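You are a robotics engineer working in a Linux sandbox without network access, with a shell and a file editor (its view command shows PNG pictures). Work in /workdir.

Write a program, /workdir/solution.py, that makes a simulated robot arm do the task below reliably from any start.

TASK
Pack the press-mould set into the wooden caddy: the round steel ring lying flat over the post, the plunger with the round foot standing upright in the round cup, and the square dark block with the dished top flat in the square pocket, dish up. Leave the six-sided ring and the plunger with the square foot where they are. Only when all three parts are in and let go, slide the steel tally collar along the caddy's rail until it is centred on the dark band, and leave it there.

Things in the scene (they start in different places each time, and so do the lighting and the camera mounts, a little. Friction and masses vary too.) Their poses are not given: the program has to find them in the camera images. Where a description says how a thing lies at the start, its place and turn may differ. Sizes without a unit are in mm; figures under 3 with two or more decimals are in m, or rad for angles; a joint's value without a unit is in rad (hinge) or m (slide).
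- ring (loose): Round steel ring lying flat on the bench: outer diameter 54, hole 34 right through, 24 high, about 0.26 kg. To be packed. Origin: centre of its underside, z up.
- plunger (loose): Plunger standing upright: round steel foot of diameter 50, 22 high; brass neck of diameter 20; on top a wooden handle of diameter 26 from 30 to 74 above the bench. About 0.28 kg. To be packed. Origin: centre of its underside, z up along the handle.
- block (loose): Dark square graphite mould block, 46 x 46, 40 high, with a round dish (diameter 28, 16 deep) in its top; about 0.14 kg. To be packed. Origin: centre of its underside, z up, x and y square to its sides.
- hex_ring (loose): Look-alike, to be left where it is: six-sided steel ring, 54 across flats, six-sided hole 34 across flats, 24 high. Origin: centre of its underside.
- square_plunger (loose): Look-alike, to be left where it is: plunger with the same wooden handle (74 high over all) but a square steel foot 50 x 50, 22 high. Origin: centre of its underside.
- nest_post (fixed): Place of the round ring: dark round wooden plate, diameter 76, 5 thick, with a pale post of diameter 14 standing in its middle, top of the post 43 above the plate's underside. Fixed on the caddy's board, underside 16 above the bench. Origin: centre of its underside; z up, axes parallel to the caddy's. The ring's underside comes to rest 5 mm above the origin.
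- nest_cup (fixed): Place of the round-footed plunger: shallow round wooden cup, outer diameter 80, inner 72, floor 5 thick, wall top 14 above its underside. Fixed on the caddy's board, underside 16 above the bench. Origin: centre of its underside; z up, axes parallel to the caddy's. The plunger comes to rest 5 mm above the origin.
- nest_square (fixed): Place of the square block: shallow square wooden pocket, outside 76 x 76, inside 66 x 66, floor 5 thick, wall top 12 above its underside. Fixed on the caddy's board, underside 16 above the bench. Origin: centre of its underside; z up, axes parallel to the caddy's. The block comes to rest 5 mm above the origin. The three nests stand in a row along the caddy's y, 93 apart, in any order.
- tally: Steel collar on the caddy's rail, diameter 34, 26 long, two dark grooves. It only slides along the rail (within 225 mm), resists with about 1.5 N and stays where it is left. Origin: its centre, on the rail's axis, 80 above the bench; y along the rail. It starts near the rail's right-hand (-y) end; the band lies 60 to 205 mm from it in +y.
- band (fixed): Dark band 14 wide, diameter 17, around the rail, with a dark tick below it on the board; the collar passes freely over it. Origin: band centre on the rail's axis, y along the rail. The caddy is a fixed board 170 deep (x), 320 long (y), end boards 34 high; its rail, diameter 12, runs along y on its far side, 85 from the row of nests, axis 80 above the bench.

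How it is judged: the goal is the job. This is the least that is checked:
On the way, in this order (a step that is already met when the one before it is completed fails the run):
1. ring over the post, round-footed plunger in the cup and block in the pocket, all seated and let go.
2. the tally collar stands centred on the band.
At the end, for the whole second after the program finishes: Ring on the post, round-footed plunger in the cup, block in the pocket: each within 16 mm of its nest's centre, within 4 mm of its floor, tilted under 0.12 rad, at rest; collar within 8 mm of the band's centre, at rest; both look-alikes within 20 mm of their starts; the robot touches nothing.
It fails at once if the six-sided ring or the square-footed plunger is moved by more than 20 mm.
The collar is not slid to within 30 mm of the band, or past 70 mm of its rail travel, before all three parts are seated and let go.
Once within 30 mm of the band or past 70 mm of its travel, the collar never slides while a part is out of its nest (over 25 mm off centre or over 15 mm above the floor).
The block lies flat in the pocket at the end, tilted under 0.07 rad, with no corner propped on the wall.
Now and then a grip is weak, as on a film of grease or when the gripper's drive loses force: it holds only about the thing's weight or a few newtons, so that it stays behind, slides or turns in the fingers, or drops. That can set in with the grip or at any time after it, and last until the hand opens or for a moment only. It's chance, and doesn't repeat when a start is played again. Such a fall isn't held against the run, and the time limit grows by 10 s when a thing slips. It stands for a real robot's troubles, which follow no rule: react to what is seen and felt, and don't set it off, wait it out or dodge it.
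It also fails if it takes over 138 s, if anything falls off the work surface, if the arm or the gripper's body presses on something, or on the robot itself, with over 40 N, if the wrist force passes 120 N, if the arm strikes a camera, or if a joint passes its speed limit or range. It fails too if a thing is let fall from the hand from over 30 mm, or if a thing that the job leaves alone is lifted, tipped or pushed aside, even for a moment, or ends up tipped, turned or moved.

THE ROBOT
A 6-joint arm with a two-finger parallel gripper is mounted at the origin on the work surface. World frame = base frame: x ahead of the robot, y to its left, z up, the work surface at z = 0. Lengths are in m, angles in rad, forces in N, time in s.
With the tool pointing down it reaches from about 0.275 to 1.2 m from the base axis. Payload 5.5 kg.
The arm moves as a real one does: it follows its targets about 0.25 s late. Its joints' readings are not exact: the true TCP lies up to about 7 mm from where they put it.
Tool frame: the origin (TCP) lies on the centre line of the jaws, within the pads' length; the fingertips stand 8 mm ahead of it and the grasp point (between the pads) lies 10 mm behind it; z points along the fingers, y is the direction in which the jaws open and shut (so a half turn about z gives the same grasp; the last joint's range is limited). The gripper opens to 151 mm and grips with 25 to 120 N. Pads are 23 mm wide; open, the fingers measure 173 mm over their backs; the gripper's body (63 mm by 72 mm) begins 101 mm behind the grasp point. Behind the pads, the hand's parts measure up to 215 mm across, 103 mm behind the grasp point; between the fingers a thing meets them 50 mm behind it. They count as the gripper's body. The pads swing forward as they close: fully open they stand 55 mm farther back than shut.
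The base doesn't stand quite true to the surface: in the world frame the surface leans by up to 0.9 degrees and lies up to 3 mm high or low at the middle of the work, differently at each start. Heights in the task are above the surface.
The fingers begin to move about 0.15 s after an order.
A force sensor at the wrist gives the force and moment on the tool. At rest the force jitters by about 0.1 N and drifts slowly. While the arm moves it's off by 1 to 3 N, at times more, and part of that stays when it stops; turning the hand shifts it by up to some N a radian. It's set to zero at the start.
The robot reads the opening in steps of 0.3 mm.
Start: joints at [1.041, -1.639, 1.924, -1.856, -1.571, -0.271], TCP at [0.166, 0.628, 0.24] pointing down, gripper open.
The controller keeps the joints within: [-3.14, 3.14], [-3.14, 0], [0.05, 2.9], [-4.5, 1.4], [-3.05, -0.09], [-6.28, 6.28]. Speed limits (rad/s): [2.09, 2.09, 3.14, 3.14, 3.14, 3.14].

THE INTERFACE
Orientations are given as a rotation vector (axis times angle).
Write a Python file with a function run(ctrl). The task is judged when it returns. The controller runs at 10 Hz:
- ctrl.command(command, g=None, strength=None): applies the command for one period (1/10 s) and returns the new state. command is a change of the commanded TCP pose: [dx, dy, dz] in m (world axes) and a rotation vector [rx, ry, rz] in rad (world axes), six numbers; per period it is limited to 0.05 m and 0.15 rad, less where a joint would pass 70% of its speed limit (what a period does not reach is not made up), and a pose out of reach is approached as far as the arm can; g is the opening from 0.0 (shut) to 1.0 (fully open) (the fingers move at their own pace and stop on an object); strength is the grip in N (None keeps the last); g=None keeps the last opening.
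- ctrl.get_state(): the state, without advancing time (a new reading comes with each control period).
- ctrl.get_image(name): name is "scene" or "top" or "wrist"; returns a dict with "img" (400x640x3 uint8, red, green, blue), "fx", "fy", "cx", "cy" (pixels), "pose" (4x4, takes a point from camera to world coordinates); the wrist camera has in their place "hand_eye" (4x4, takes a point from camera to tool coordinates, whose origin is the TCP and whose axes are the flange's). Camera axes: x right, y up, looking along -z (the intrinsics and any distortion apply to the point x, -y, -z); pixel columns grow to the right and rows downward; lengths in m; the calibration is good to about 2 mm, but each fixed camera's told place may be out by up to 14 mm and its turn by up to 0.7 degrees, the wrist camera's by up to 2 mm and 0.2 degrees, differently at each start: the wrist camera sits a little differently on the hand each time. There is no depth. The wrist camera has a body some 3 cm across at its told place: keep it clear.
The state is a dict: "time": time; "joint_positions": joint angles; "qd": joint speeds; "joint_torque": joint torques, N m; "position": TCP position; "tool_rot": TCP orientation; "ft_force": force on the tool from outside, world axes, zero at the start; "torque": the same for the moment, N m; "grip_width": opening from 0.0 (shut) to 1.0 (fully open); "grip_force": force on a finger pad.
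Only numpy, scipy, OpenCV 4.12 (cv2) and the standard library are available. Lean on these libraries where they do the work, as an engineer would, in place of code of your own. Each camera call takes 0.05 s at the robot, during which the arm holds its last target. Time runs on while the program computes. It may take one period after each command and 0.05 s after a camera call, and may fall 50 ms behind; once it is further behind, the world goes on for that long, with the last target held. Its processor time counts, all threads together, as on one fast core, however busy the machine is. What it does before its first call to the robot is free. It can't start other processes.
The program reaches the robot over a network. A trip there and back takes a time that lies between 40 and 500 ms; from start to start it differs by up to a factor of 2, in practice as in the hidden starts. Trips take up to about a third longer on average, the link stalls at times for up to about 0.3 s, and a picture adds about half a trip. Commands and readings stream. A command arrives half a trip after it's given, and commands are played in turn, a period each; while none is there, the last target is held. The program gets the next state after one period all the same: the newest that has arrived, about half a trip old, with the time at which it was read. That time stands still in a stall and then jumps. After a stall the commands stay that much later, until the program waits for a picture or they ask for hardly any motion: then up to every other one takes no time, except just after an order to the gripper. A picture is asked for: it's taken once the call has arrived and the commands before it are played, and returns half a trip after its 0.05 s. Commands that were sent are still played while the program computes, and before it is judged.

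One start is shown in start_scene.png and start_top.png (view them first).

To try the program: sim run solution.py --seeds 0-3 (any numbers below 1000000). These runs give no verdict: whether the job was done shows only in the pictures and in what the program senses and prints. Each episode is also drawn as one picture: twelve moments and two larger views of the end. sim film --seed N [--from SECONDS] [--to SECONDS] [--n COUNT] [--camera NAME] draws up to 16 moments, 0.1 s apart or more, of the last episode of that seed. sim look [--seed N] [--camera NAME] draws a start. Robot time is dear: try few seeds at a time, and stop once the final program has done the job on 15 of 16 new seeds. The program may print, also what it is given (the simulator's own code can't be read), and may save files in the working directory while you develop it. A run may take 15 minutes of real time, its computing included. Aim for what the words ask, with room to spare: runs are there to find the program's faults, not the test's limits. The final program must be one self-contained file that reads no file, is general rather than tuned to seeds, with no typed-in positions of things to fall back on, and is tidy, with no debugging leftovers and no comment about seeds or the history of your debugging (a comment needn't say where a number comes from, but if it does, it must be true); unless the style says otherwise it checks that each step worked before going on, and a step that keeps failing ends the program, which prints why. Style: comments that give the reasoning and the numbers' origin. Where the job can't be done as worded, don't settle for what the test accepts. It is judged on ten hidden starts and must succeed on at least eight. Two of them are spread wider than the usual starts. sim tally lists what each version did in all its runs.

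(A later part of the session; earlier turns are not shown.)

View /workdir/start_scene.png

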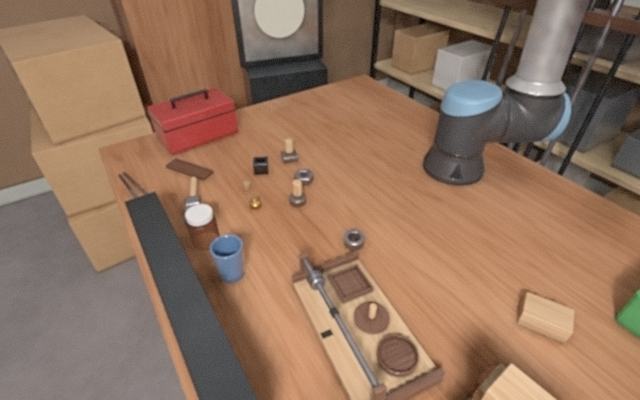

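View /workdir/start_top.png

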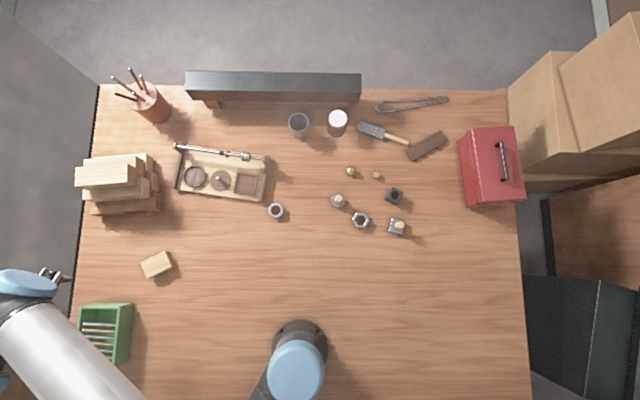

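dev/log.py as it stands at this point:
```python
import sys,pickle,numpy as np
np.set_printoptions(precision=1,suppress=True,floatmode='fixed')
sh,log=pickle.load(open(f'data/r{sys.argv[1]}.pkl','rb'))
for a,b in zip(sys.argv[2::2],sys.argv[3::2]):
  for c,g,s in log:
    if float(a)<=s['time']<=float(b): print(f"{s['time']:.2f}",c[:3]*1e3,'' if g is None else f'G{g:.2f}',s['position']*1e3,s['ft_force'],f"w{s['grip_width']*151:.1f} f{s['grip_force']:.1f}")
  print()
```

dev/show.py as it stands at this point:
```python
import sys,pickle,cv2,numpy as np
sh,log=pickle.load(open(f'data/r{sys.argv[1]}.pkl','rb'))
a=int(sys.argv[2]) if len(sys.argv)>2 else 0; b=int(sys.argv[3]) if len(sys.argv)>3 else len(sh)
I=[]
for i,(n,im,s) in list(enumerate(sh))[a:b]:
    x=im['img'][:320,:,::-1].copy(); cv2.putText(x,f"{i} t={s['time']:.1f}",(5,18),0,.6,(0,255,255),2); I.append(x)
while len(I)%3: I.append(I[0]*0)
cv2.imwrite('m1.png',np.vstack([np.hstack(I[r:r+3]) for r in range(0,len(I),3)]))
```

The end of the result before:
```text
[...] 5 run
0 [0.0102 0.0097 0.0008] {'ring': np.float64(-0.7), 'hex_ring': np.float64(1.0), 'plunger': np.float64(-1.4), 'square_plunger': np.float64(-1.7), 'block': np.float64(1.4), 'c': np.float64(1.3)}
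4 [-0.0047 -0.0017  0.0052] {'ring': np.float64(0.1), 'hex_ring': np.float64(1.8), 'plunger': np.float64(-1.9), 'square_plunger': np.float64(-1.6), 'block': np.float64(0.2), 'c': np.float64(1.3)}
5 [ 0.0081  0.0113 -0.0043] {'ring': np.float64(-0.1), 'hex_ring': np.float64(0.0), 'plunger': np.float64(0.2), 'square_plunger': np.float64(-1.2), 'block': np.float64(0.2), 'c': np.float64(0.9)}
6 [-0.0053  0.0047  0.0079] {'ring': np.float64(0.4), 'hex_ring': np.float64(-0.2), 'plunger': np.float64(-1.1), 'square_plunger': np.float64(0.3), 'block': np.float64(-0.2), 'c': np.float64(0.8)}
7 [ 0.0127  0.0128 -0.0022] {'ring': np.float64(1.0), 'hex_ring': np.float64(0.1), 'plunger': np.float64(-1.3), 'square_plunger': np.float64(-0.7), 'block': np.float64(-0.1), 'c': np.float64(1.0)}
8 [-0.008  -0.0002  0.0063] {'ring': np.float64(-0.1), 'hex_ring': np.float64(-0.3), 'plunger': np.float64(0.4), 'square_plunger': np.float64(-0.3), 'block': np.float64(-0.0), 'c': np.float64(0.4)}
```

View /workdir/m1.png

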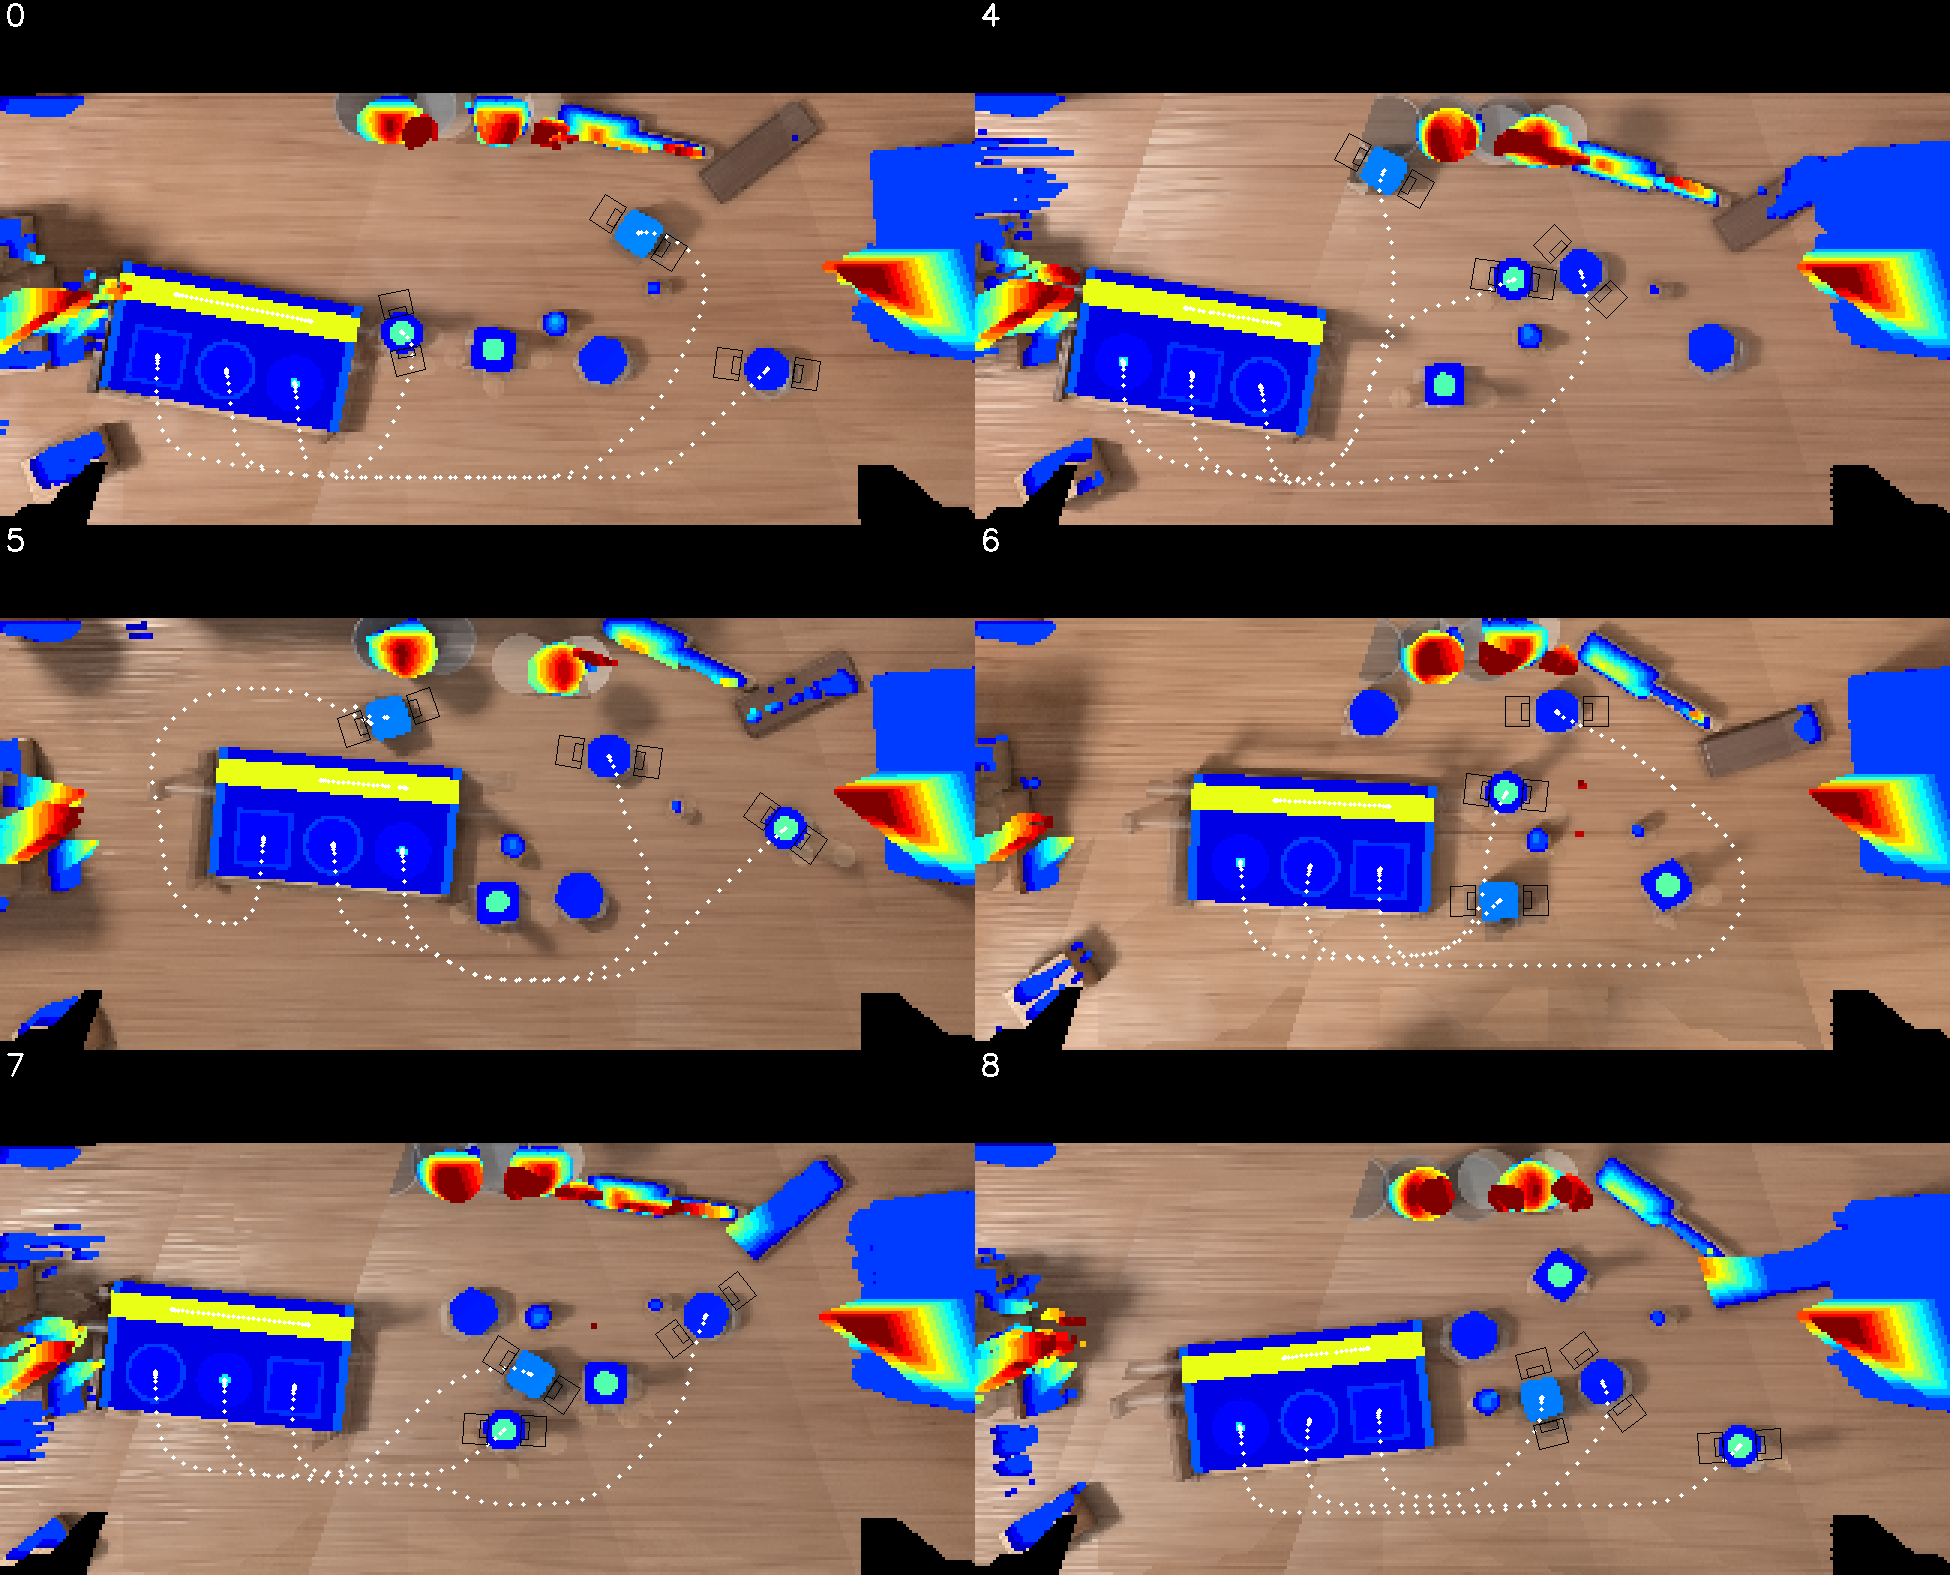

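```bash
cd /workdir; python3 dev/log.py 5 31.8 35.2 44.3 46.8; python3 - <<'E'
import pickle,numpy as np
for k in (0,4,5,6,7,8):
    sh,log=pickle.load(open(f'data/r{k}.pkl','rb'))
    F=np.array([np.linalg.norm(s['ft_force']) for c,g,s in log]); T=np.array([s['time'] for c,g,s in log])
    i=[j for j in range(len(F)) if F[j]>12 and F[j]==F[max(0,j-15):j+15].max()]
    print(k,[(round(T[j],1),log[j][2]['ft_force'].round(0).tolist()) for j in i])
E
python3 dev/show.py 5 9 18
```

View /workdir/m1.png

```text
31.86 [0.0 0.0 0.0]  [691.3  81.2  27.1] [ 0.6 -0.5  0.3] w64.0 f0.0
31.96 [0.0 0.0 0.0]  [691.3  81.2  24.5] [ 1.1 -0.1 -0.2] w64.0 f0.0
32.05 [0.0 0.0 0.0]  [691.3  81.2  23.3] [ 0.4 -0.5  0.0] w64.0 f0.0
32.16 [0.0 0.0 0.0] G0.00 [691.3  81.2  22.5] [ 0.5 -0.6  0.1] w64.0 f0.0
32.26 [0.0 0.0 0.0]  [691.3  81.2  22.2] [ 0.5 -0.4  0.2] w64.0 f0.0
32.36 [0.0 0.0 0.0]  [691.3  81.2  22.1] [ 0.4 -0.4  0.0] w58.9 f0.0
32.46 [0.0 0.0 0.0]  [691.5  81.1  22.3] [ 6.4 -1.6  6.0] w45.0 f42.4
32.56 [0.0 0.0 0.0]  [691.7  81.1  22.4] [ 0.1 -0.7  4.7] w45.0 f43.0
32.66 [0.0 0.0 1.8]  [691.7  81.1  22.4] [-0.1 -0.9  5.0] w45.0 f43.0
32.76 [0.0 0.0 5.4]  [691.7  81.1  22.4] [ 1.1 -0.8  2.6] w45.0 f42.8
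32.86 [0.0 0.0 8.9]  [691.3  81.2  22.6] [ 0.5 -0.6 -1.8] w45.0 f42.4
32.96 [ 0.0  0.0 10.7]  [691.1  81.3  24.6] [ 0.6  0.1 -1.9] w45.0 f42.4
33.06 [0.0 0.0 8.9]  [691.1  81.2  29.3] [ 0.4 -0.5 -1.9] w45.0 f42.4
33.16 [0.0 0.0 5.4]  [691.2  81.2  36.4] [ 1.2  0.0 -2.0] w45.0 f42.4
33.25 [0.0 0.0 1.8]  [691.3  81.2  44.0] [ 0.8  0.7 -0.2] w45.0 f42.4
33.36 [0.0 0.0 0.0]  [691.4  81.2  52.4] [-0.3 -0.8 -1.0] w45.0 f42.4
33.46 [0.0 0.0 0.0]  [691.5  81.2  58.1] [-0.2 -0.8 -0.5] w45.0 f42.4
33.56 [0.0 0.0 0.0]  [691.4  81.2  61.5] [ 0.1 -0.5 -0.8] w45.0 f42.4
33.66 [-0.0  3.0  1.3]  [691.3  81.2  63.2] [ 0.4 -0.8 -1.2] w45.0 f42.4
33.76 [-0.0  9.3  2.9]  [691.3  81.3  64.1] [ 0.6 -0.8 -1.3] w45.0 f42.4
33.85 [ 1.2 16.4  0.0]  [691.2  82.0  64.7] [ 0.5 -0.8 -1.4] w45.0 f42.4
33.94 [ 4.4 19.2  0.0]  [691.2  84.8  65.9] [ 0.2 -1.0 -0.8] w45.0 f42.6
33.94 [ 5.6 16.1 -9.7]  [691.2  84.8  65.9] [ 0.2 -1.0 -0.8] w45.0 f42.6
34.16 [ 7.5 17.0 -3.4]  [693.3 105.6  68.3] [ 0.5  0.9 -0.1] w45.8 f7.5
34.26 [ 8.9 17.6  0.3]  [695.8 117.9  67.9] [ 1.0 -0.1  1.1] w41.1 f0.0
34.36 [ 7.2 18.4  0.2]  [699.5 131.2  64.6] [-1.1 -0.5  0.2] w15.6 f0.0
34.45 [-26.6 -28.0   8.0]  [704.3 144.8  61.2] [ 0.0 -0.4 -1.1] w0.3 f0.0
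34.56 [0.0 0.0 0.0] G0.42 [711.6 162.3  58.7] [ 0.9 -0.0 -0.8] w0.0 f0.0
34.65 [0.0 0.0 0.0]  [715.5 174.4  58.4] [ 2.6  2.9 -1.0] w-0.0 f0.0
34.75 [0.0 0.0 0.0]  [711.0 175.6  60.4] [ 0.5 -0.5  0.5] w-0.0 f0.0
34.85 [0.0 0.0 0.0]  [705.9 173.7  62.4] [ 0.5 -0.5  0.1] w10.3 f0.0
34.96 [0.0 0.0 0.0]  [702.6 171.9  63.6] [ 0.4 -0.1  0.1] w27.7 f0.0
35.05 [0.0 0.0 0.0]  [701.1 171.1  64.1] [ 0.0 -0.1  0.2] w42.5 f0.0
35.16 [0.0 0.0 0.0]  [700.2 170.6  64.4] [ 0.5 -0.2 -0.0] w59.8 f0.0

44.30 [0.0 0.0 0.0]  [705.2 124.1  31.3] [ 0.5 -1.2  0.2] w64.0 f0.0
44.40 [0.0 0.0 0.0]  [705.1 124.1  26.9] [-0.0 -0.6 -0.6] w64.0 f0.0
44.50 [0.0 0.0 0.0]  [705.1 124.1  24.3] [ 0.1 -0.5 -0.0] w64.0 f0.0
44.60 [0.0 0.0 0.0]  [705.1 124.1  23.0] [ 0.3 -0.6  0.6] w64.0 f0.0
44.69 [0.0 0.0 0.0] G0.00 [705.1 124.1  22.4] [ 0.7 -0.5  0.1] w64.0 f0.0
44.80 [0.0 0.0 0.0]  [705.1 124.1  22.1] [ 0.6 -0.7  0.1] w64.0 f0.0
44.90 [0.0 0.0 0.0]  [705.1 124.1  21.9] [ 0.5 -0.6 -0.0] w58.9 f0.0
45.00 [0.0 0.0 0.0]  [705.3 124.1  22.1] [ 5.8 -1.7  4.7] w45.0 f42.3
45.11 [0.0 0.0 0.0]  [705.5 124.1  22.2] [-0.3 -0.8  5.2] w45.0 f42.8
45.21 [0.0 0.0 1.9]  [705.5 124.0  22.1] [-0.0 -0.8  4.0] w45.0 f43.5
45.30 [0.0 0.0 5.6]  [705.3 124.1  22.0] [ 0.7 -0.5  0.2] w45.8 f8.3
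45.39 [0.0 0.0 9.4]  [705.0 124.1  22.3] [ 0.3 -0.3 -0.8] w45.8 f7.6
45.50 [0.0 0.0 9.4]  [705.0 124.1  24.6] [ 1.0 -0.5 -1.4] w45.8 f7.1
45.60 [0.0 0.0 5.6]  [705.0 124.1  29.4] [ 0.6 -0.2 -1.5] w45.8 f6.2
45.70 [0.0 0.0 1.9]  [705.1 124.1  36.3] [ 0.6 -1.5 -1.2] w45.8 f5.1
45.80 [0.0 0.0 0.0]  [705.2 124.1  43.4] [ 0.7 -0.6 -1.1] w45.8 f7.4
45.90 [0.0 0.0 0.0]  [705.3 124.1  48.9] [ 0.8 -0.4  0.5] w45.5 f7.5
46.00 [0.0 0.0 0.0]  [706.0 124.1  52.8] [ 4.5  2.2 16.3] w33.5 f9.7
46.10 [ 0.8 -0.0 -2.8]  [705.6 124.1  54.3] [-1.1  0.0  4.5] w8.7 f2.9
46.20 [0.0 0.0 0.0] G0.42 [705.4 124.1  54.8] [ 0.2 -0.6  0.2] w0.0 f0.0
46.30 [0.0 0.0 0.0]  [705.6 124.2  54.5] [-1.6  0.6  8.2] w0.0 f3.9
46.40 [0.0 0.0 0.0]  [706.2 124.2  54.4] [-0.3  0.0  9.7] w3.6 f4.9
46.49 [0.0 0.0 0.0]  [706.5 124.1  53.9] [1.2 0.3 2.9] w18.4 f1.4
46.60 [0.0 0.0 0.0]  [705.9 124.1  53.1] [ 0.7 -0.6 -0.2] w35.8 f0.0
46.71 [0.0 0.0 0.0]  [705.9 124.1  52.9] [ 0.4 -0.6 -0.1] w53.1 f0.0
46.80 [0.0 0.0 0.0]  [706.0 124.1  52.8] [ 0.4 -0.8 -0.1] w64.0 f0.0

0 [(np.float64(17.1), [1.0, 0.0, 15.0]), (np.float64(26.9), [-6.0, -2.0, 31.0]), (np.float64(26.9), [-6.0, -2.0, 31.0]), (np.float64(45.8), [-6.0, -4.0, 35.0]), (np.float64(61.4), [-4.0, -2.0, 22.0]), (np.float64(68.6), [27.0, -7.0, -7.0])]
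4 [(np.float64(28.0), [-5.0, -2.0, 31.0]), (np.float64(45.4), [-5.0, -1.0, 34.0]), (np.float64(61.2), [-4.0, 0.0, 27.0]), (np.float64(71.9), [-3.0, -0.0, 12.0])]
5 [(np.float64(25.1), [-6.0, 0.0, 32.0]), (np.float64(46.0), [5.0, 2.0, 16.0]), (np.float64(65.9), [-8.0, -3.0, 39.0]), (np.float64(74.1), [-5.0, 2.0, 25.0]), (np.float64(83.4), [-10.0, -2.0, 37.0]), (np.float64(93.2), [-10.0, -0.0, 15.0])]
6 [(np.float64(29.1), [-9.0, -2.0, 40.0]), (np.float64(42.8), [-9.0, 1.0, 44.0]), (np.float64(57.3), [-9.0, 0.0, 34.0]), (np.float64(64.6), [17.0, 2.0, 3.0])]
7 [(np.float64(27.2), [-5.0, -2.0, 27.0]), (np.float64(34.8), [-4.0, -2.0, 13.0]), (np.float64(42.3), [-8.0, -2.0, 38.0]), (np.float64(57.6), [-4.0, -3.0, 28.0]), (np.float64(65.3), [23.0, -2.0, 1.0])]
8 [(np.float64(17.2), [1.0, -0.0, 12.0]), (np.float64(26.1), [-6.0, -1.0, 29.0]), (np.float64(26.1), [-6.0, -1.0, 29.0]), (np.float64(41.0), [-14.0, 4.0, 63.0]), (np.float64(56.3), [-7.0, 0.0, 30.0])]
```

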